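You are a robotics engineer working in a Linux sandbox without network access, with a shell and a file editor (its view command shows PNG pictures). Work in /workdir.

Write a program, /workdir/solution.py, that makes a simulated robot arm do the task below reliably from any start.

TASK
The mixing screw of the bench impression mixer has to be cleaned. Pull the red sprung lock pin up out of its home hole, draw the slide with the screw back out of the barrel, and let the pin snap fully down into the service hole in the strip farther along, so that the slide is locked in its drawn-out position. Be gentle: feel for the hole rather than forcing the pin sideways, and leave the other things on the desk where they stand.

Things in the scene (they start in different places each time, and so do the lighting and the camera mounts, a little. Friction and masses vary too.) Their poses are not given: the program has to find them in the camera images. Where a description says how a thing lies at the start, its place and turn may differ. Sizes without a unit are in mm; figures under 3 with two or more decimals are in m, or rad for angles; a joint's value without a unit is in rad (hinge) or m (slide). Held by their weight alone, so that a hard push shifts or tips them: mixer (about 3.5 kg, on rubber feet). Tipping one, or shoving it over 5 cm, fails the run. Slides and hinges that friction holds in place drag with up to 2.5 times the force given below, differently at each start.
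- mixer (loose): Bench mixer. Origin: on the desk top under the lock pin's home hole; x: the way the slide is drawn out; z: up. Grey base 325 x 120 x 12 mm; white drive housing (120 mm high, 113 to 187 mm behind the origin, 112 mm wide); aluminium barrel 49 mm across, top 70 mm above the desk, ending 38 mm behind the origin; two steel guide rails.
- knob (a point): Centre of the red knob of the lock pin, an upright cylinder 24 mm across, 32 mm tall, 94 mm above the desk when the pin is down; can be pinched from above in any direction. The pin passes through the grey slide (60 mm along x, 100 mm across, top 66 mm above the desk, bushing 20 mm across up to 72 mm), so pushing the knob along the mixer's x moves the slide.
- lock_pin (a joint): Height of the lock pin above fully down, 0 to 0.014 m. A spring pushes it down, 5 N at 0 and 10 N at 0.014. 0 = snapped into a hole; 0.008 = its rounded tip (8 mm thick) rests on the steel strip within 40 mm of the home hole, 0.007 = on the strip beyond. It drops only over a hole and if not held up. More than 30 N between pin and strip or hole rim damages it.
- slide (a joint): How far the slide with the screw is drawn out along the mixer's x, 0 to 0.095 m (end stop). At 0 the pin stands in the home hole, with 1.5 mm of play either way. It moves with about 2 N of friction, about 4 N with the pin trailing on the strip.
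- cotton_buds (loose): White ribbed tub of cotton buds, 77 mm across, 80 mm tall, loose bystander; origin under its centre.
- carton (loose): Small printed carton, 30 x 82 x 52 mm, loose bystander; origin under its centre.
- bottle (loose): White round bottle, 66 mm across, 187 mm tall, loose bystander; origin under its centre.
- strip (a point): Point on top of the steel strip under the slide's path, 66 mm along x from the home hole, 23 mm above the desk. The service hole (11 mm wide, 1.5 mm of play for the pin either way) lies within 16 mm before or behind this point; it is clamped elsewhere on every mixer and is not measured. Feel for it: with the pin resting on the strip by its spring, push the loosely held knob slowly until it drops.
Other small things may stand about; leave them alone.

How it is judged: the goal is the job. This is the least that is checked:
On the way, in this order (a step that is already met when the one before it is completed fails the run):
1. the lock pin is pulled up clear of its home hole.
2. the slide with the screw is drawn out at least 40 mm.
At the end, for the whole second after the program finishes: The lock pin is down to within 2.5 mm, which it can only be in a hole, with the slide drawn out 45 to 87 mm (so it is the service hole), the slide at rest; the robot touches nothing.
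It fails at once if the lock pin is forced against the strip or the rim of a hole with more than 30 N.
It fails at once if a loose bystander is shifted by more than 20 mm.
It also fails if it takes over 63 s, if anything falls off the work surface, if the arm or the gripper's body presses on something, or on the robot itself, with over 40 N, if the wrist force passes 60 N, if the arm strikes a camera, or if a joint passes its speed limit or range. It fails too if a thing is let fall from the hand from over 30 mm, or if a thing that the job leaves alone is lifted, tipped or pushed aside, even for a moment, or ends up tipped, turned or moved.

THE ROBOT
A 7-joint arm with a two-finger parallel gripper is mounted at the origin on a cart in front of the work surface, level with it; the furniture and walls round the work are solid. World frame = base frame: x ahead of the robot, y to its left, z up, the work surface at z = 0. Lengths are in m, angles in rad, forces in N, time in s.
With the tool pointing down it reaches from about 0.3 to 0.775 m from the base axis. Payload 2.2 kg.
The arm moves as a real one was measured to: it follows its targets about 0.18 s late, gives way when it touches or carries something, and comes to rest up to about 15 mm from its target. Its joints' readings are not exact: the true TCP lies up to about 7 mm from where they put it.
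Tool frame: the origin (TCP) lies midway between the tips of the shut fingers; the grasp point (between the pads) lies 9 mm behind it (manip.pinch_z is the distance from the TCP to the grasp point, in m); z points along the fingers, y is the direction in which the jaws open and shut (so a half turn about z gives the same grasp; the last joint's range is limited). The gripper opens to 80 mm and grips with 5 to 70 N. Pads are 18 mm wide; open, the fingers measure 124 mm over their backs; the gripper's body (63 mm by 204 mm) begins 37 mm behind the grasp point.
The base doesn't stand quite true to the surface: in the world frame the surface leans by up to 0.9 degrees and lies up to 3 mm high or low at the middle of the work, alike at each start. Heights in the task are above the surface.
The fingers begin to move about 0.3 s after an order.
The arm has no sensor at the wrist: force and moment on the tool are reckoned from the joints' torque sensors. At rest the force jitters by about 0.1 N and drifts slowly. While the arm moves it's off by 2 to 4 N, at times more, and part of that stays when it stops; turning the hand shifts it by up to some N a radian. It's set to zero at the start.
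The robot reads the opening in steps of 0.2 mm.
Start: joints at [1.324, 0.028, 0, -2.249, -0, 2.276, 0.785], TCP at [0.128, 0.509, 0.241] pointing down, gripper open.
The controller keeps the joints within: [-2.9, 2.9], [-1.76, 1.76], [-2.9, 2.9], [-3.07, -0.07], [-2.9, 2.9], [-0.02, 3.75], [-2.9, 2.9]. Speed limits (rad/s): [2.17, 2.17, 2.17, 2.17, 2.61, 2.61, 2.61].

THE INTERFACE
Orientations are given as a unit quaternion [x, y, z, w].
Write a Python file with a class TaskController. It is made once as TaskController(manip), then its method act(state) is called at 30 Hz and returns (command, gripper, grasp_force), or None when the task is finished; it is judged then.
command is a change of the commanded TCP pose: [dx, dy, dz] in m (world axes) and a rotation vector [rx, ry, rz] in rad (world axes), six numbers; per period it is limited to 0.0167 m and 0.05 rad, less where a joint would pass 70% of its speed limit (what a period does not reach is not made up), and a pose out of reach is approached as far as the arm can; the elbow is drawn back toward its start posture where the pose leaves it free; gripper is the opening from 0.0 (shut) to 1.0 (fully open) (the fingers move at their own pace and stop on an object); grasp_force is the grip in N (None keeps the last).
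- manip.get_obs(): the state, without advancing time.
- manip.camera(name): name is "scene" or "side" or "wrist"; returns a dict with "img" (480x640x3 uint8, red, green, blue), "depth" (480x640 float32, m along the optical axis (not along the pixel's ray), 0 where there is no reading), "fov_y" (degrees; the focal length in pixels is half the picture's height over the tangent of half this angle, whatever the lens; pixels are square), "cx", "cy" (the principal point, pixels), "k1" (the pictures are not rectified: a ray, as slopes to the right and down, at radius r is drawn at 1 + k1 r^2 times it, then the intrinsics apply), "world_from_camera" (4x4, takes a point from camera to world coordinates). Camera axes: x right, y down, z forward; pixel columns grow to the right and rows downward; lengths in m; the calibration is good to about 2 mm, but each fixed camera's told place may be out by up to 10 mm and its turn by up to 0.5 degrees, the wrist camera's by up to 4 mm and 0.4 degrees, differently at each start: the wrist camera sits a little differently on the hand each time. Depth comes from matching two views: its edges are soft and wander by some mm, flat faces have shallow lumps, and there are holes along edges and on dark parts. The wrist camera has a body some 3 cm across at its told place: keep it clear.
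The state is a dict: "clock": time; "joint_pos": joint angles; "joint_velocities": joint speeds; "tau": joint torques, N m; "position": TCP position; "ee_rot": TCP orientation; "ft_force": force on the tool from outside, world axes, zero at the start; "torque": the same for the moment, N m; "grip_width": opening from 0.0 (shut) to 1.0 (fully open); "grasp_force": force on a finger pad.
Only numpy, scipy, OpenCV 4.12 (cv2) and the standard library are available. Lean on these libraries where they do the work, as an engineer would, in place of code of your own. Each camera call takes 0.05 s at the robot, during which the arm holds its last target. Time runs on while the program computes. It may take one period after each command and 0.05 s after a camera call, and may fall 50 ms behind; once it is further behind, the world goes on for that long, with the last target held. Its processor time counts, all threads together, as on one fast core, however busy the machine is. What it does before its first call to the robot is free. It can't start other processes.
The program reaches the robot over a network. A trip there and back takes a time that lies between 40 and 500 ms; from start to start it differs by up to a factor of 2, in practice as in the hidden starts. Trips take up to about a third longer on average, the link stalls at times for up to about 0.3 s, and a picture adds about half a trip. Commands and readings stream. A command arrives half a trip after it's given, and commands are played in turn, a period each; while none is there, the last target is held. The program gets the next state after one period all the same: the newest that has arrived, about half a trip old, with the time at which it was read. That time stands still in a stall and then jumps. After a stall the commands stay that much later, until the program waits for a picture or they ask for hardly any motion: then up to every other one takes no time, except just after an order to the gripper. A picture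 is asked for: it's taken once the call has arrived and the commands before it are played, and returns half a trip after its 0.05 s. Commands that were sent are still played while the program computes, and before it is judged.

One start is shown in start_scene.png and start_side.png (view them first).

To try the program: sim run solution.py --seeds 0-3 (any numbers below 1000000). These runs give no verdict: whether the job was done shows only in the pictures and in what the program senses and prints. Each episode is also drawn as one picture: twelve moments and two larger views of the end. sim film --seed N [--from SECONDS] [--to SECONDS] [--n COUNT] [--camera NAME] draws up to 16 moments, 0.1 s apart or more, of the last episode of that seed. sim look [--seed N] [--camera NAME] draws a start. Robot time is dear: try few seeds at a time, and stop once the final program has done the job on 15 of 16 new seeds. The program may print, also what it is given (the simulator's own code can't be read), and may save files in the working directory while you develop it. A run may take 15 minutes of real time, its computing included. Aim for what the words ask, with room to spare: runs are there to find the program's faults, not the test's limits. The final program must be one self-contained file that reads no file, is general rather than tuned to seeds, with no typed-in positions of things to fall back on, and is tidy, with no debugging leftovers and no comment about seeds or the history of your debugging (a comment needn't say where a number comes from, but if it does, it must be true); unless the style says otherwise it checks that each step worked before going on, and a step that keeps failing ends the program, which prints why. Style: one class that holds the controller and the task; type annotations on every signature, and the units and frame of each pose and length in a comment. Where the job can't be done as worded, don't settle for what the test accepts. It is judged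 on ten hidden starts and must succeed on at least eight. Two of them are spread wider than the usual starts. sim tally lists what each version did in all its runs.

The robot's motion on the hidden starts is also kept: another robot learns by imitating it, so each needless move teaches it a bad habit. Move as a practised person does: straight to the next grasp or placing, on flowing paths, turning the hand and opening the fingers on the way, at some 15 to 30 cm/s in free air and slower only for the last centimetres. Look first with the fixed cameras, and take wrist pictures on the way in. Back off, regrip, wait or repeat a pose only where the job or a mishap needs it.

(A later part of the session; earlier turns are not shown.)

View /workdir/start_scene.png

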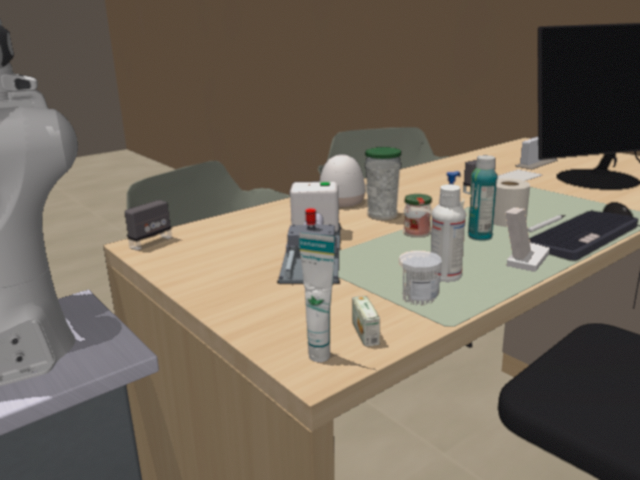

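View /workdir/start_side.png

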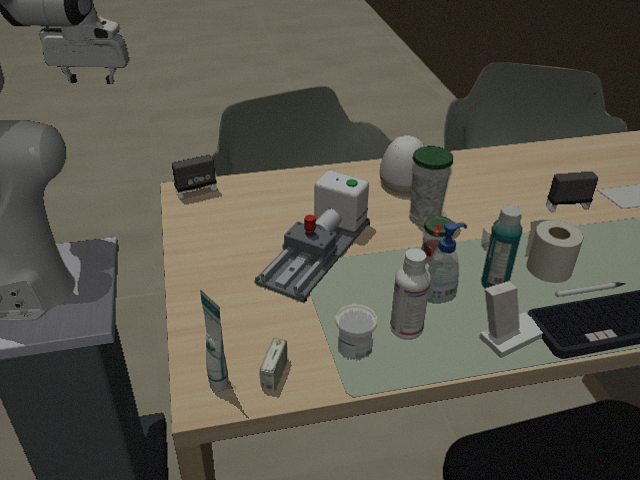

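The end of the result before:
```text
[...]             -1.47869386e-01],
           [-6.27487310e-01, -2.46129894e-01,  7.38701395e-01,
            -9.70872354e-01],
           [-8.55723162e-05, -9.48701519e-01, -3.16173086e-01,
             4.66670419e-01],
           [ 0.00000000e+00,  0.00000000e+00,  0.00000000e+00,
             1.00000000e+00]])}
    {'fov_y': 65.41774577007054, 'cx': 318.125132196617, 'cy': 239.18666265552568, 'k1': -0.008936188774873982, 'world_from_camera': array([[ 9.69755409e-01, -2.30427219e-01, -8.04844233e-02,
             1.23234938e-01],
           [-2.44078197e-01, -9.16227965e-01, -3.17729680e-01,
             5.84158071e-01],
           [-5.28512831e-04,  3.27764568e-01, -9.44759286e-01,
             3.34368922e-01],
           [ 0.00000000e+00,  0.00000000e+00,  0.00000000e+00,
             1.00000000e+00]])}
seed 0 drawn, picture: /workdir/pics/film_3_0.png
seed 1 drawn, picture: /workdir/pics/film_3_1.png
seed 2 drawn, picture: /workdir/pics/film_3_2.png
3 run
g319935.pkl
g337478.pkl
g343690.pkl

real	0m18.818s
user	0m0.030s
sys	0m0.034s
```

```bash
cd /workdir; cat > ut.py <<'E'
import numpy as np, cv2, pickle
def cloud(c):
    h,w=c['depth'].shape; f=h/2/np.tan(np.radians(c['fov_y'])/2)
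    u,v=np.meshgrid(np.arange(w),np.arange(h))
    xd=(u-c['cx'])/f; yd=(v-c['cy'])/f; x,y=xd,yd
    for _ in range(3):
        s=1+c['k1']*(x*x+y*y); x,y=xd/s,yd/s
    P=np.stack([x,y,np.ones_like(x)],-1)*c['depth'][...,None]
    T=c['world_from_camera']; return P@T[:3,:3].T+T[:3,3]
def top(c,x0=0.2,y0=-0.4,S=0.8,res=0.001):
    P=cloud(c).reshape(-1,3); I=c['img'].reshape(-1,3); ok=(c['depth'].ravel()>0)&(P[:,2]>-0.03)&(P[:,2]<0.25)
    P=P[ok];I=I[ok];o=np.argsort(P[:,2]);P=P[o];I=I[o]
    n=int(S/res);A=np.zeros((n,n,3),np.uint8);H=A.copy()
    i=((P[:,0]-x0)/res).astype(int);j=n-1-((P[:,1]-y0)/res).astype(int)
    k=(i>=0)&(i<n-1)&(j>=0)&(j<n-1)
    col=cv2.applyColorMap(np.clip((P[:,2]+.01)/.16*255,0,255).astype(np.uint8)[:,None],cv2.COLORMAP_TURBO)[:,0]
    for a in (0,1):
        for b in (0,1):
            A[j[k]+a,i[k]+b]=I[k][:,::-1];H[j[k]+a,i[k]+b]=col[k]
    return A,H
E
python3 -c "
from ut import *
d=pickle.load(open('data/g319935.pkl','rb'))
cv2.imwrite('m.png',np.vstack([np.hstack(top(d[c])) for c in('side','scene')]))
from scipy.spatial.transform import Rotation as R
st=d['st'];Rt=R.from_quat(st['ee_rot']).as_matrix();T=d['wrist']['world_from_camera']
print(Rt);print(Rt.T@T[:3,:3],Rt.T@(T[:3,3]-st['position']))
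"
```

View /workdir/m.png

```text
[[ 2.44343827e-01  9.69688582e-01  3.84270435e-04]
 [ 9.69687371e-01 -2.44344129e-01  1.53302583e-03]
 [ 1.58045187e-03 -1.96321067e-06 -9.99998751e-01]]
[[ 2.73388585e-04 -9.44240113e-01 -3.29257549e-01]
 [ 9.99999824e-01  4.31711679e-04 -4.07738403e-04]
 [ 5.27147285e-04 -3.29257379e-01  9.44240065e-01]] [ 0.07132829 -0.0232286  -0.09221808]
```

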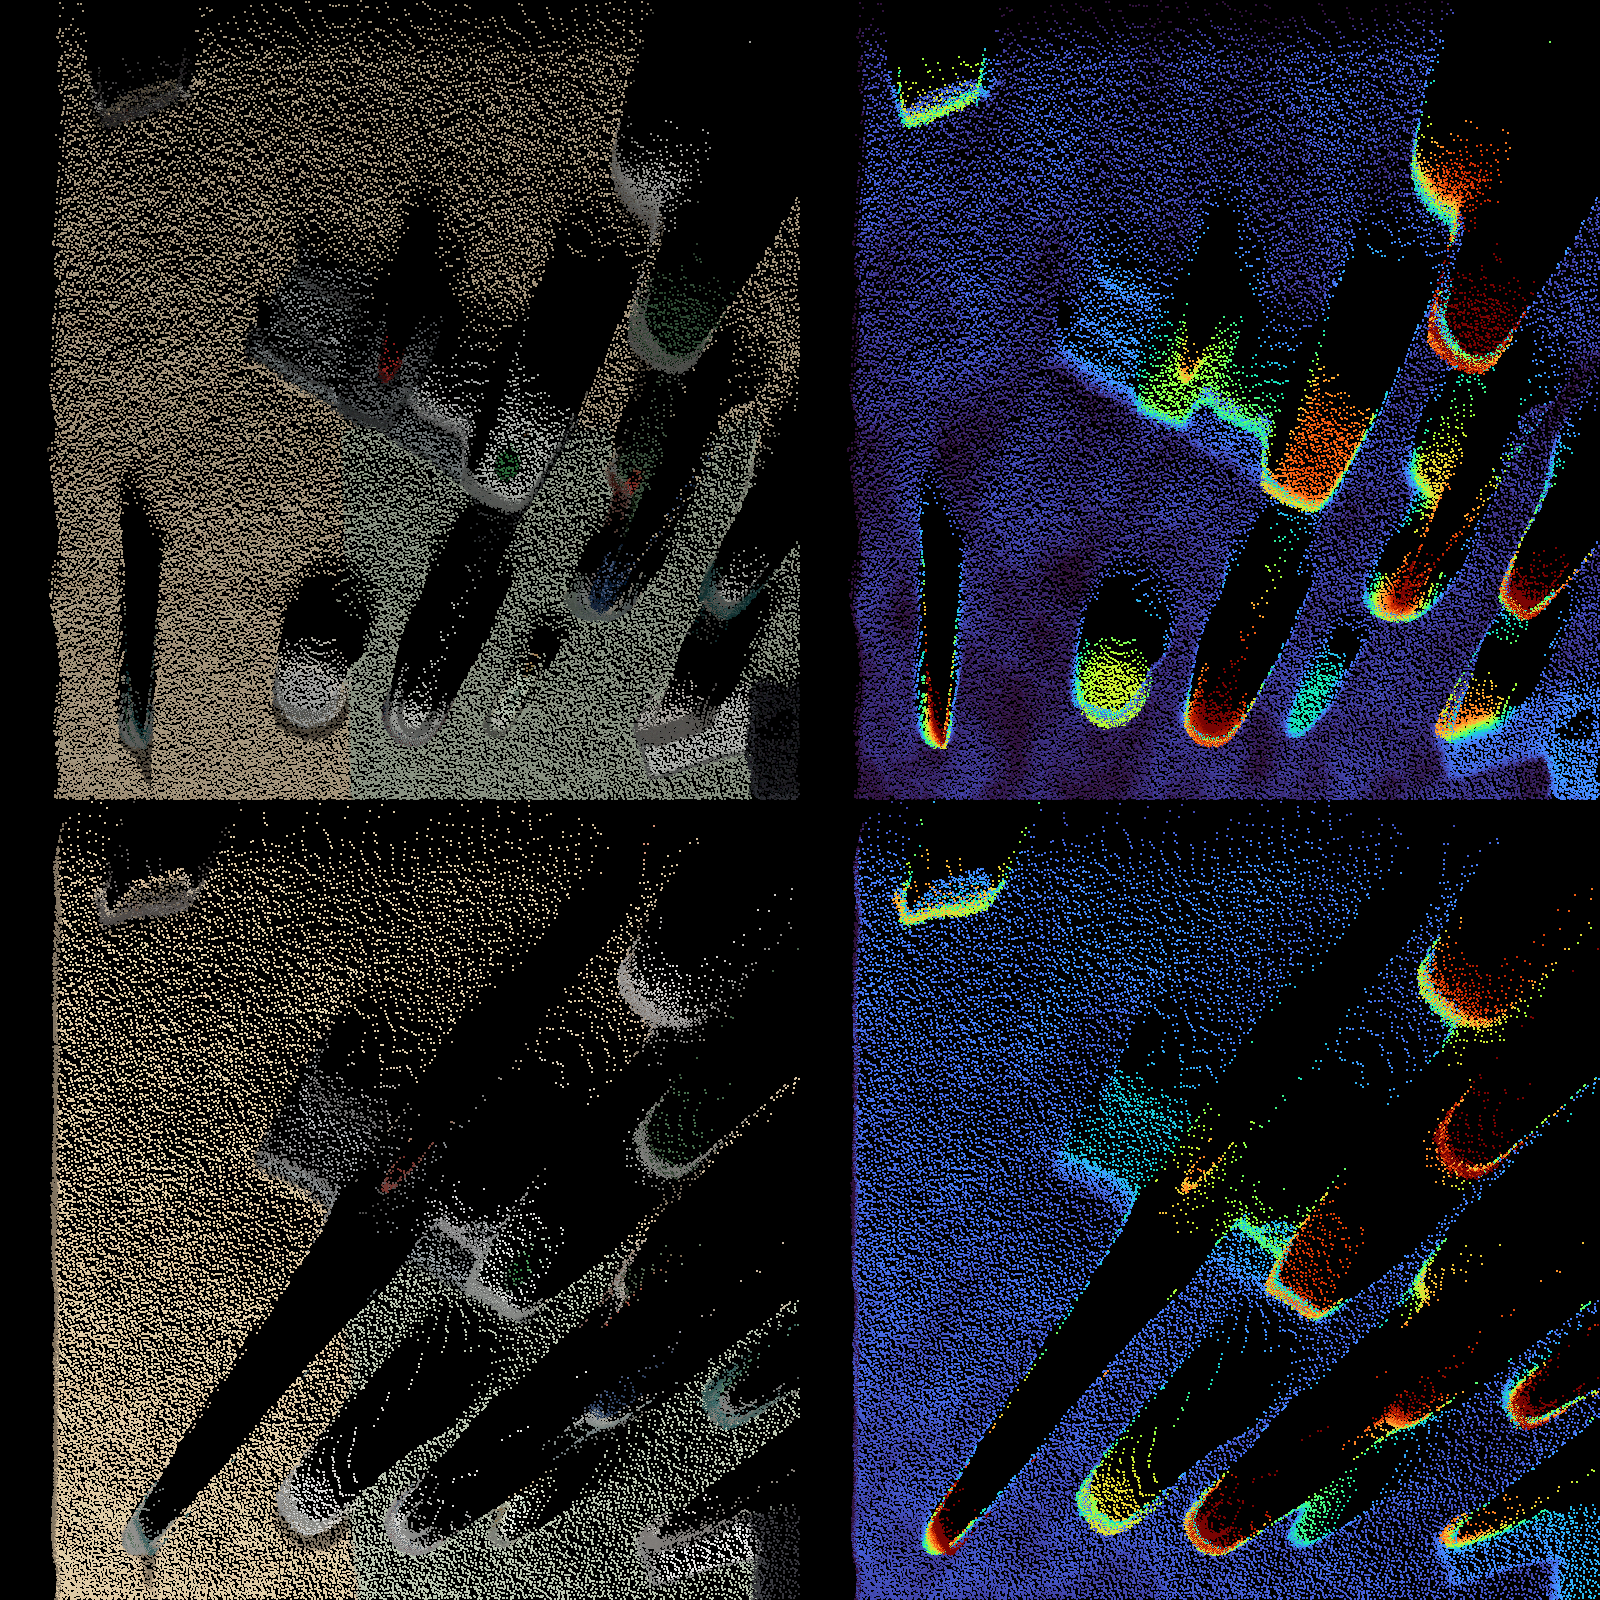

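```bash
cd /workdir; cat > probe.py <<'E'
import numpy as np, pickle, cv2, sys
from scipy.spatial.transform import Rotation as R
from scipy.spatial import cKDTree
sys.path.insert(0,'/workdir')
def rays(c,u,v):
    f=240/np.tan(np.radians(c['fov_y'])/2)
    xd=(u-c['cx'])/f; yd=(v-c['cy'])/f; x,y=xd,yd
    for _ in range(3):
        s=1+c['k1']*(x*x+y*y); x,y=xd/s,yd/s
    return np.stack([x,y,np.ones_like(x)],-1)@c['world_from_camera'][:3,:3].T
def model():
    P=[]
    for x0,x1,w,h in((-.18,-.12,.048,.12),(-.025,.025,.045,.066),(.05,.12,.05,.018),(-.105,-.045,.008,.07)):
        for x in np.arange(x0,x1+1e-6,.01):
            for y in np.arange(-w,w+1e-6,.008): P.append((x,y,h))
    return np.array(P)
def coarse(c):
    u,v=np.meshgrid(np.arange(640.),np.arange(480.));o=c['world_from_camera'][:3,3]
    D=rays(c,u,v);P=o+D*c['depth'][...,None]
    ok=(c['depth']>0)&(P[...,0]>.2)&(P[...,0]<1)&(abs(P[...,1])<.5)&(abs(P[...,2])<.25)
    Q=P[ok];z0=np.median(Q[abs(Q[:,2])<.03,2]);tree=cKDTree(Q[::2])
    hsv=cv2.cvtColor(cv2.GaussianBlur(c['img'],(3,3),0),cv2.COLOR_RGB2HSV)
    m=((hsv[...,0]<8)|(hsv[...,0]>172))&(hsv[...,1]>150)&(hsv[...,2]>40)
    n,L,S,C=cv2.connectedComponentsWithStats(m.astype(np.uint8));out=[]
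    M=model()
    for i in range(1,n):
        if S[i,4]<25: continue
        d=rays(c,C[i,0],C[i,1]);k=o+d*(z0+.094-o[2])/d[2]
        ya=np.radians(np.arange(0,360,3.))
        sc=[np.mean(tree.query(R.from_euler('z',y).apply(M)+[k[0],k[1],z0],distance_upper_bound=.008)[0]<1) for y in ya]
        j=np.argmax(np.convolve(np.r_[sc[-2:],sc,sc[:2]],np.ones(5),'valid'));out.append((sc[j],k,ya[j],S[i,4]))
    print(z0,out)
    return max(out,key=lambda t:t[0])
class TaskController:
    def __init__(s, manip):
        s.m=manip; s.g=None; s.log=[]; s.pics=[]; s.grip=1.0
    def act(s, st):
        s.st=st
        if s.g is None:
            s.p=st['position'].copy(); s.r=R.from_quat(st['ee_rot']); s.g=s.run()
        try: p,r=next(s.g)
        except StopIteration:
            pickle.dump((s.log,s.pics),open(f'/workdir/data/p{int(abs(s.pics[0]["world_from_camera"][0,3])*1e6)}.pkl','wb'));return None
        c=np.r_[p-s.p,(r*s.r.inv()).as_rotvec()];s.p=p;s.r=r
        s.log.append(dict(st,cmd=p.copy(),rc=r.as_quat()))
        return c,s.grip,None
    def move(s,p,r,T):
        p0=s.p;r0=s.r;w=(r*r0.inv()).as_rotvec();n=int(T*30)
        for i in range(1,n+1):
            t=i/n;a=t**3*(10-15*t+6*t*t)
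            yield p0+(p-p0)*a,R.from_rotvec(w*a)*r0
    def lin(s,d,T):
        p0=s.p;n=int(T*30)
        for i in range(1,n+1): yield p0+np.array(d)*i/n,s.r
    def pic(s,n):
        c=s.m.camera(n);c['st']=s.m.get_obs();s.pics.append(c);return c
    def run(s):
        sc,k,ya,_=coarse(s.pic('side'))
        ex=np.array([np.cos(ya),np.sin(ya),0]);ty=-ex;tz=np.array([0,0,-1.]);r=R.from_matrix(np.c_[np.cross(ty,tz),ty,tz])
        yield from s.move(k+[0,0,.12],r,3.0)
        s.pic('wrist')
        yield from s.lin([0,0,0],.8)
        s.pic('wrist')
        yield from s.move(k+[0,0,.06],r,1.)
        yield from s.lin([0,0,0],.8)
        s.pic('wrist')
        yield from s.lin([0,0,.015],1.5)
        yield from s.lin([0,0,0],.8)
        yield from s.lin(ex*.04,1.5)
        yield from s.lin([0,0,0],.8)
        yield from s.lin(ex*.04,4)
        yield from s.lin([0,0,0],.8)
        yield from s.lin(-ex*.02,2)
        yield from s.lin([0,0,0],.8)
E
python3 -c "
from probe import *
import glob
for f in glob.glob('data/g*'):
  d=pickle.load(open(f,'rb'))
  for c in ('side','scene'): coarse(d[c])
" && sim run probe.py --seeds 0-1
```

```text
0.00043745883494517024 [(np.float64(0.90625), array([0.55866392, 0.06804145, 0.09443746]), np.float64(3.193952531149623), np.int32(134)), (np.float64(0.23958333333333334), array([ 0.83426143, -0.10163401,  0.09443746]), np.float64(4.50294947014537), np.int32(34)), (np.float64(0.15625), array([ 0.78512183, -0.17036086,  0.09443746]), np.float64(2.9845130209103035), np.int32(34))]
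0.0006840220167841915 [(np.float64(0.6284722222222222), array([0.56837567, 0.09087065, 0.09468402]), np.float64(2.9845130209103035), np.int32(119)), (np.float64(0.1111111111111111), array([ 0.68808897, -0.20957465,  0.09468402]), np.float64(3.2986722862692828), np.int32(36))]
0.005096723589092744 [(np.float64(0.9166666666666666), array([ 0.5990623 , -0.03779172,  0.09909672]), np.float64(2.9321531433504737), np.int32(150)), (np.float64(0.2569444444444444), array([ 0.79141241, -0.15013114,  0.09909672]), np.float64(2.8797932657906435), np.int32(30))]
0.00027095357841772083 [(np.float64(0.6319444444444444), array([ 0.60002537, -0.02705003,  0.09427095]), np.float64(2.8797932657906435), np.int32(120))]
-0.0012655907434723224 [(np.float64(0.8680555555555556), array([0.58834329, 0.03160345, 0.09273441]), np.float64(2.5656340004316642), np.int32(142)), (np.float64(0.3298611111111111), array([ 0.82869064, -0.08927652,  0.09273441]), np.float64(6.021385919380437), np.int32(29)), (np.float64(0.28125), array([ 0.77639056, -0.16161964,  0.09273441]), np.float64(5.183627878423159), np.int32(31))]
0.006827299532456976 [(np.float64(0.5798611111111112), array([0.59849302, 0.02713351, 0.1008273 ]), np.float64(2.5132741228718345), np.int32(26))]
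seed 0: ran (21.29 s, 0.09 s of it while the program computed)
  peaks (forces smoothed over 0.04 s; joint_speed as a share of its limit): {'wrist_N': 0.84, 'joint_speed': 0.27}
  printed:
    -0.0012655907434723224 [(np.float64(0.8680555555555556), array([0.58834329, 0.03160345, 0.09273441]), np.float64(2.5656340004316642), np.int32(142)), (np.float64(0.3298611111111111), array([ 0.82869064, -0.08927652,  0.09273441]), np.float64(6.021385919380437), np.int32(29)), (np.float64(0.28125), array([ 0.77639056, -0.16161964,  0.09273441]), np.float64(5.183627878423159), np.int32(31))]
seed 1: ran (20.62 s, 0.11 s of it while the program computed)
  peaks (forces smoothed over 0.04 s; joint_speed as a share of its limit): {'wrist_N': 0.78, 'joint_speed': 0.37}
  printed:
    0.00043745883494517024 [(np.float64(0.90625), array([0.55866392, 0.06804145, 0.09443746]), np.float64(3.193952531149623), np.int32(134)), (np.float64(0.23958333333333334), array([ 0.83426143, -0.10163401,  0.09443746]), np.float64(4.50294947014537), np.int32(34)), (np.float64(0.15625), array([ 0.78512183, -0.17036086,  0.09443746]), np.float64(2.9845130209103035), np.int32(34))]
seed 0 drawn, picture: /workdir/pics/film_5_0.png
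seed 1 drawn, picture: /workdir/pics/film_5_1.png
2 run
```

```bash
cd /workdir; cat >> ut.py <<'E'
def plot(series,t,W=1500,H=230,marks=()):
    rows=[]
    for name,Y in series:
        Y=np.asarray(Y,float).reshape(len(t),-1);im=np.full((H,W,3),255,np.uint8);lo,hi=Y.min(),Y.max();hi+=1e-9
        X=lambda a:((a-t[0])/(t[-1]-t[0])*(W-60)+55);Z=lambda y:(H-10-(y-lo)/(hi-lo)*(H-25))
        st=10**np.floor(np.log10((hi-lo)/2));st*= 2 if (hi-lo)/st>10 else 1
        for g in np.arange(np.ceil(lo/st)*st,hi,st):
            cv2.line(im,(50,int(Z(g))),(W,int(Z(g))),(225,)*3);cv2.putText(im,f'{g:.4g}',(0,int(Z(g))+4),0,.4,(0,0,0))
        for g in np.arange(np.ceil(t[0]),t[-1]):
            cv2.line(im,(int(X(g)),0),(int(X(g)),H),(225,)*3);cv2.putText(im,f'{g:.0f}',(int(X(g)),H-1),0,.4,(0,0,0))
        for k in range(Y.shape[1]):
            cv2.polylines(im,[np.c_[X(t),Z(Y[:,k])].astype(np.int32)],False,[(0,0,220),(0,150,0),(220,0,0),(0,0,0),(200,0,200),(0,160,200)][k],1,cv2.LINE_AA)
        cv2.putText(im,name,(60,14),0,.5,(0,0,0));rows.append(im)
    return np.vstack(rows)
E
python3 -c "
from ut import *
from scipy.spatial.transform import Rotation as R
A=[];B=[]
for f in ('p319935','p337478'):
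  log,pics=pickle.load(open(f'data/{f}.pkl','rb'))
  A.append(np.hstack([p['img'][...,::-1] for p in pics[1:]]))
  A.append(np.hstack([cv2.applyColorMap(np.clip((cloud(p)[...,2]+.01)/.16*255*(p['depth']>0),0,255).astype(np.uint8),cv2.COLORMAP_TURBO) for p in pics[1:]]))
  g=lambda k:np.array([l[k] for l in log]);t=np.arange(len(log))/30
  r=R.from_quat(log[-1]['rc']);M=r.as_matrix();M=np.c_[-M[:,1],M[:,0],-M[:,2]]
  c=(g('cmd')-g('cmd')[100])@M*1e3;p=(g('position')-g('cmd')[100])@M*1e3
  e=(R.from_quat(g('ee_rot'))*R.from_quat(g('rc')).inv()).as_rotvec()@M*57.3
  s=slice(80,None)
  B.append(plot([('cmd/pos',np.c_[c,p][s]),('err',(p-c)[s]),('F',(g('ft_force')@M)[s]),('rot',e[s])],t[s],H=220))
  print([p['st']['clock'] for p in pics], np.round(np.diff(g('clock'))[80:130],3))
cv2.imwrite('m.png',np.vstack(A));cv2.imwrite('n.png',np.vstack(B))
"
```

View /workdir/m.png

View /workdir/n.png

```text
[0.3083, 3.9333, 5.225, 7.5083] [0.033 0.075 0.05  0.033 0.008 0.017 0.033 0.075 0.025 0.033 0.542 0.042
 0.033 0.017 0.017 0.033 0.075 0.033 0.033 0.025 0.025 0.033 0.05  0.033
 0.025 0.033 0.033 0.033 0.033 0.033 0.033 0.033 0.033 0.017 0.517 0.017
 0.033 0.058 0.033 0.05  0.033 0.033 0.033 0.025 0.033 0.017 0.033 0.033
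 0.033 0.033]
[0.2167, 3.6417, 4.7917, 6.9083] [0.033 0.042 0.017 0.033 0.042 0.033 0.033 0.033 0.033 0.042 0.35  0.05
 0.033 0.033 0.025 0.008 0.033 0.05  0.033 0.05  0.025 0.033 0.033 0.042
 0.017 0.042 0.033 0.033 0.033 0.033 0.033 0.033 0.042 0.025 0.375 0.033
 0.033 0.033 0.025 0.033 0.033 0.033 0.042 0.033 0.033 0.033 0.008 0.025
 0.058 0.033]
```

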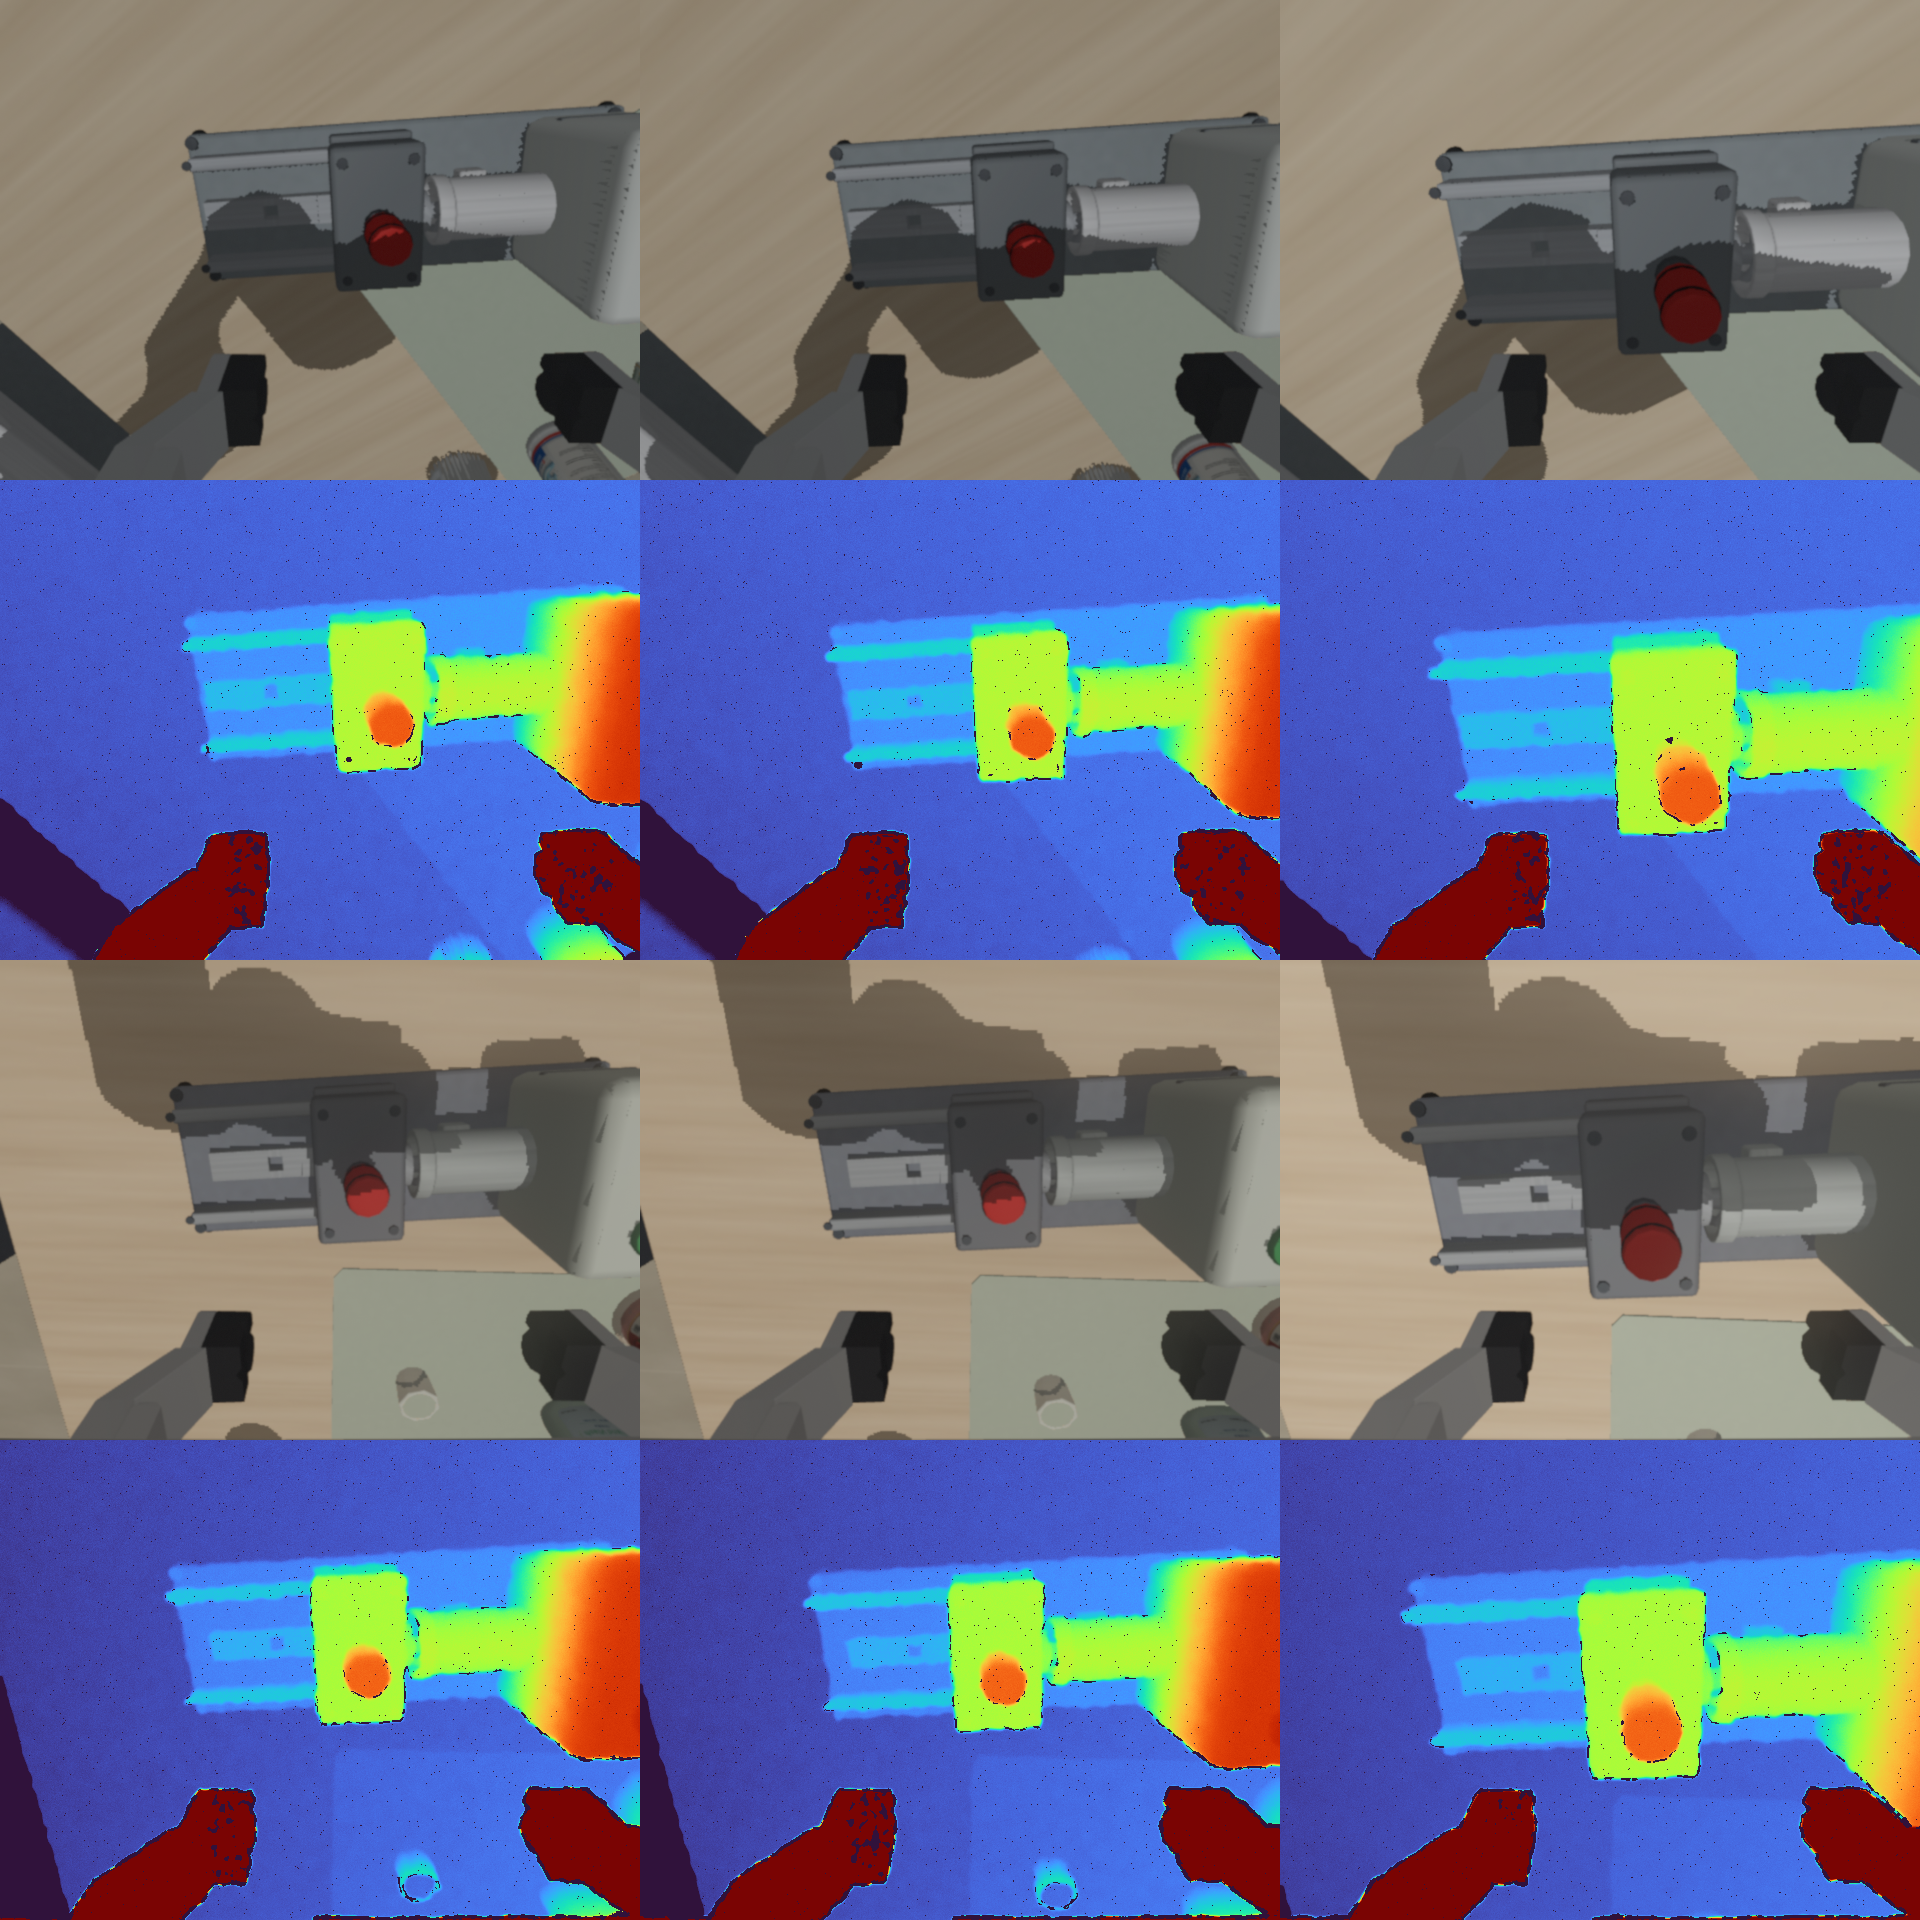

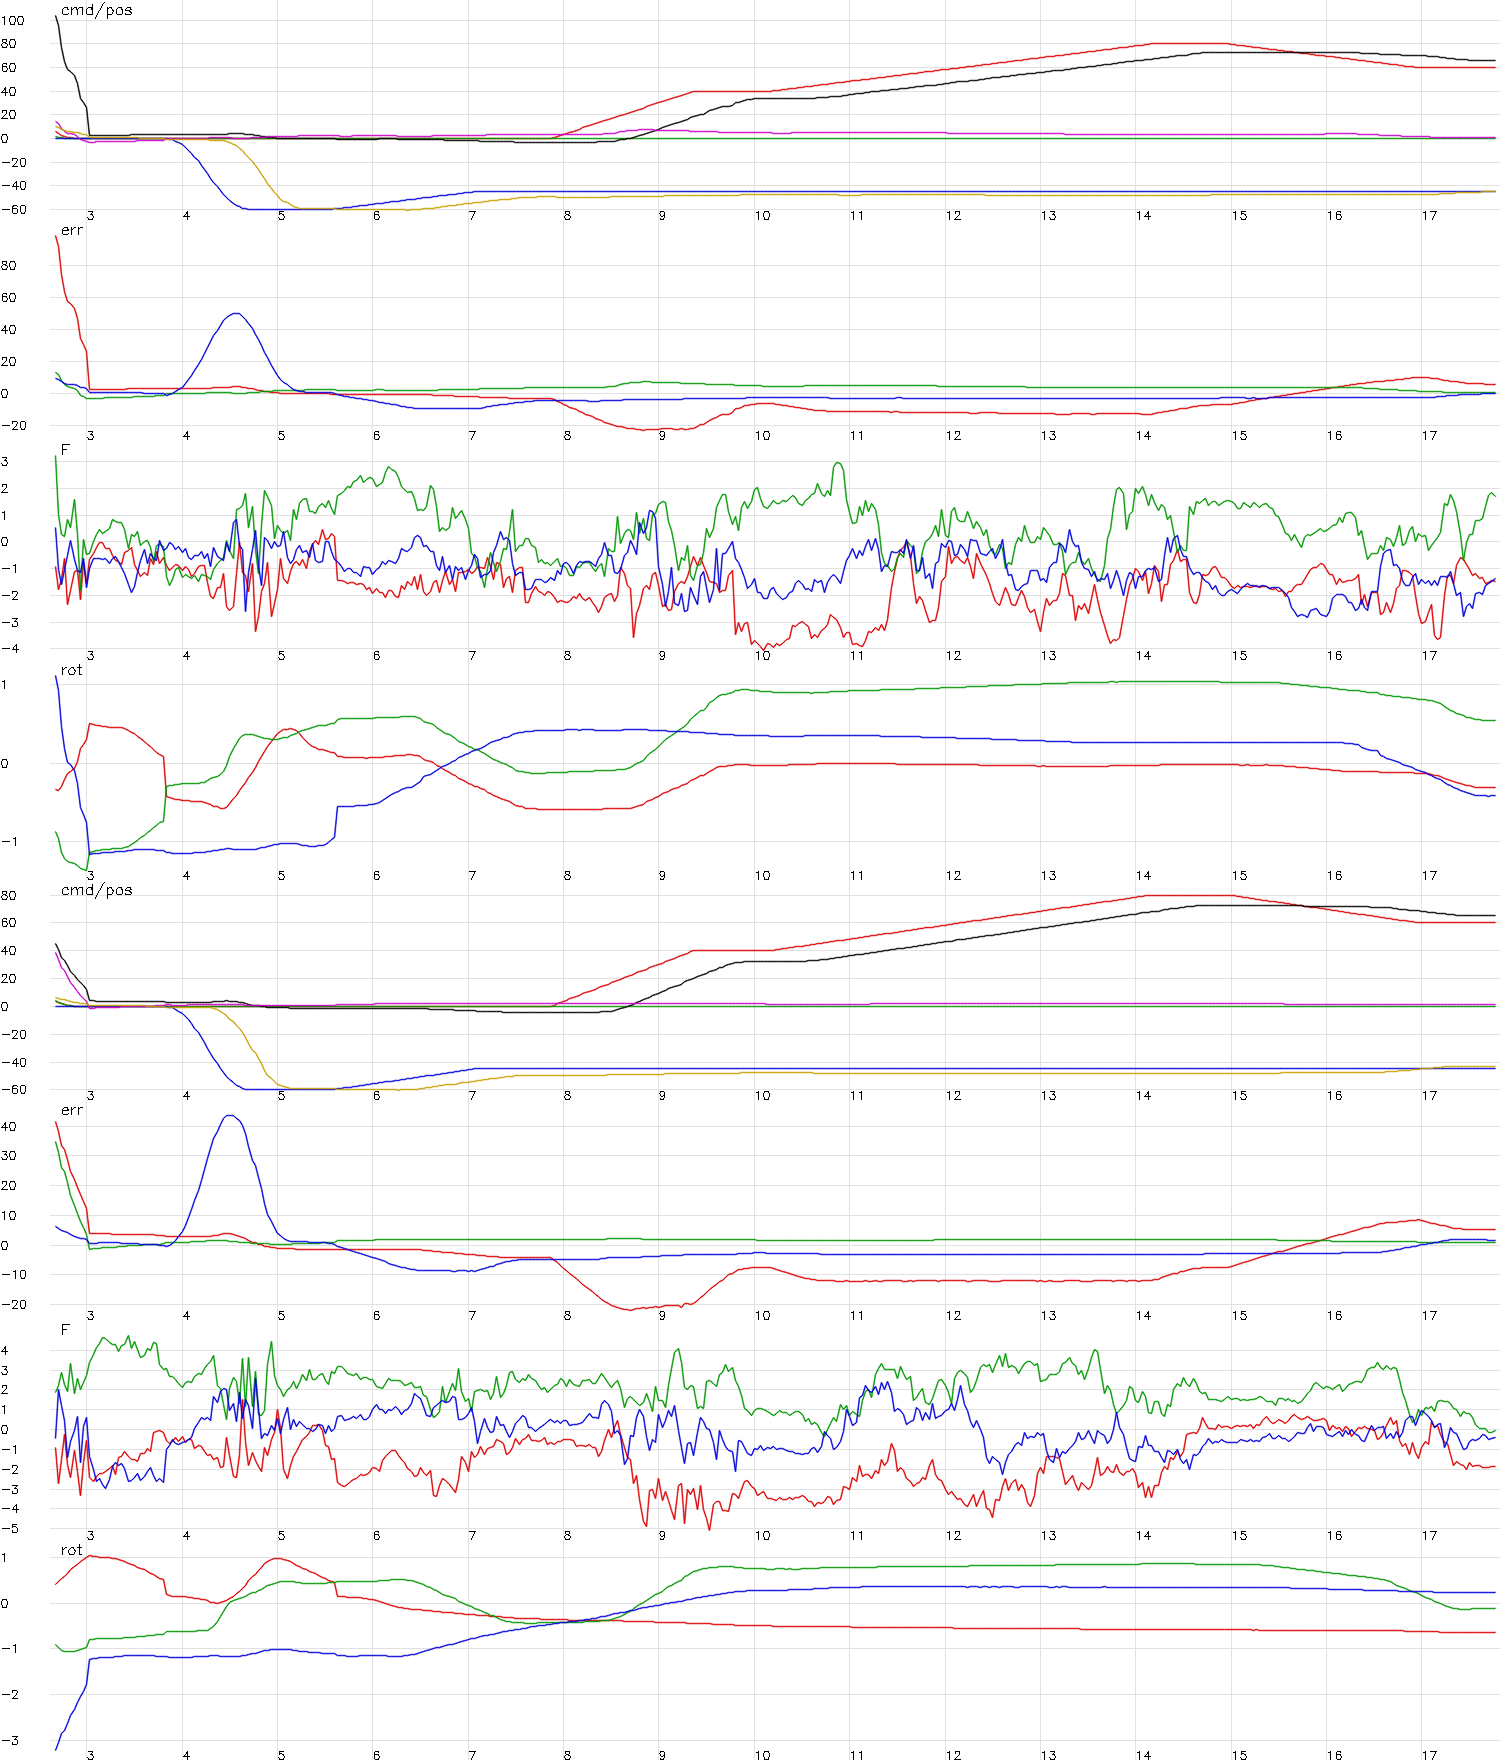

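```bash
cd /workdir; cat > a1.py <<'E'
from ut import *
import glob
from scipy.spatial.transform import Rotation as R
rows=[]
def sc(a,b,ra,rb,col,s=5):
    im=np.zeros((int((rb[1]-rb[0])*s),int((ra[1]-ra[0])*s),3),np.uint8)
    for g in range(-200,200,10):
        cv2.line(im,(int((g-ra[0])*s),0),(int((g-ra[0])*s),2000),(90,)*3 if g==0 else (40,)*3);cv2.line(im,(0,int((g-rb[0])*s)),(2000,int((g-rb[0])*s)),(90,)*3 if g==0 else (40,)*3)
    i=((a-ra[0])*s).astype(int);j=((b-rb[0])*s).astype(int);k=(i>=0)&(j>=0)&(i<im.shape[1])&(j<im.shape[0]);im[j[k],i[k]]=col[k];return im
for f in sorted(glob.glob('data/g*')):
    d=pickle.load(open(f,'rb'));c=d['wrist'];st=d['st']
    P=(cloud(c)[c['depth']>0]-st['position'])@R.from_quat(st['ee_rot']).as_matrix()*1e3
    P=P[(P[:,2]<20)&(P[:,2]>-45)]
    col=cv2.applyColorMap(np.clip((P[:,2]+30)/40*255,0,255).astype(np.uint8)[:,None],cv2.COLORMAP_TURBO)[:,0]
    rows.append(np.hstack([sc(P[:,1],P[:,0],(-75,75),(-30,30),col),sc(P[:,1],P[:,2],(-75,75),(-45,15),col),sc(P[:,0],P[:,2],(-30,30),(-45,15),col)]))
cv2.imwrite('m.png',np.vstack(rows))
rows=[]
for f in ('p319935','p337478'):
  log,pics=pickle.load(open(f'data/{f}.pkl','rb'))
  for c in pics[1:]:
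    P=cloud(c);hsv=cv2.cvtColor(c['img'],cv2.COLOR_RGB2HSV)
    m=((hsv[...,0]<8)|(hsv[...,0]>172))&(hsv[...,1]>130)&(c['depth']>0)
    m[330 if c is not pics[3] else 360:]=0
    K=P[m];zt=np.percentile(K[:,2],70);T=K[abs(K[:,2]-zt)<.002];cen,r=cv2.minEnclosingCircle((T[:,:2]*1e3).astype(np.float32))
    Q=P[c['depth']>0];dd=np.linalg.norm(Q[:,:2]-T[:,:2].mean(0),axis=1)
    S=Q[(abs(Q[:,2]-(zt-.044))<.004)&(dd<.06)]
    print(T.mean(0)*1e3,cen,r,'slide',np.median(S[:,2]),'desk',np.median(Q[abs(Q[:,2])<.01,2]), np.median(hsv[m],0),c['st']['position'])
  rows.append(np.hstack(top(pics[2],T[:,0].mean()-.2,T[:,1].mean()-.2,.4,.0005)))
cv2.imwrite('n.png',np.vstack(rows))
E
python3 a1.py
```

View /workdir/m.png

View /workdir/n.png

```text
[598.08704919  20.65506346 118.15775536] (598.0730590820312, 19.66790008544922) 11.461878776550293 slide 0.07466714999492996 desk 0.006483345396752133 [  1. 204.  69.] [0.58424166 0.03040574 0.21330971]
[597.85049157  20.55248086 118.1709467 ] (597.8350219726562, 19.715303421020508) 11.572808265686035 slide 0.07460237285938798 desk 0.006452854345689929 [  1. 206.  68.] [0.58563786 0.03341106 0.21163978]
[597.58027377  22.36979061 117.79010813] (596.9476928710938, 21.660123825073242) 12.069318771362305 slide 0.07429774072149527 desk 0.006605621575873549 [  0. 202.  76.] [0.58993088 0.03314083 0.15255892]
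[557.89774414  70.6540815  116.09856011] (558.2129516601562, 70.29480743408203) 11.489971160888672 slide 0.07203035685167891 desk 0.0035617269310957433 [  1. 168. 130.] [0.55456667 0.06635212 0.21505037]
[557.99148914  70.29655506 116.11025044] (558.1119384765625, 69.67662048339844) 11.303044319152832 slide 0.07201516685016732 desk 0.0035406252392437554 [  1. 168. 131.] [0.55560269 0.06889772 0.21389733]
[557.56695362  72.17629536 116.26390969] (557.7923583984375, 71.289794921875) 11.59744930267334 slide 0.07221510404700057 desk 0.003960961067860508 [  1. 170. 111.] [0.56007149 0.06954929 0.15468732]
```

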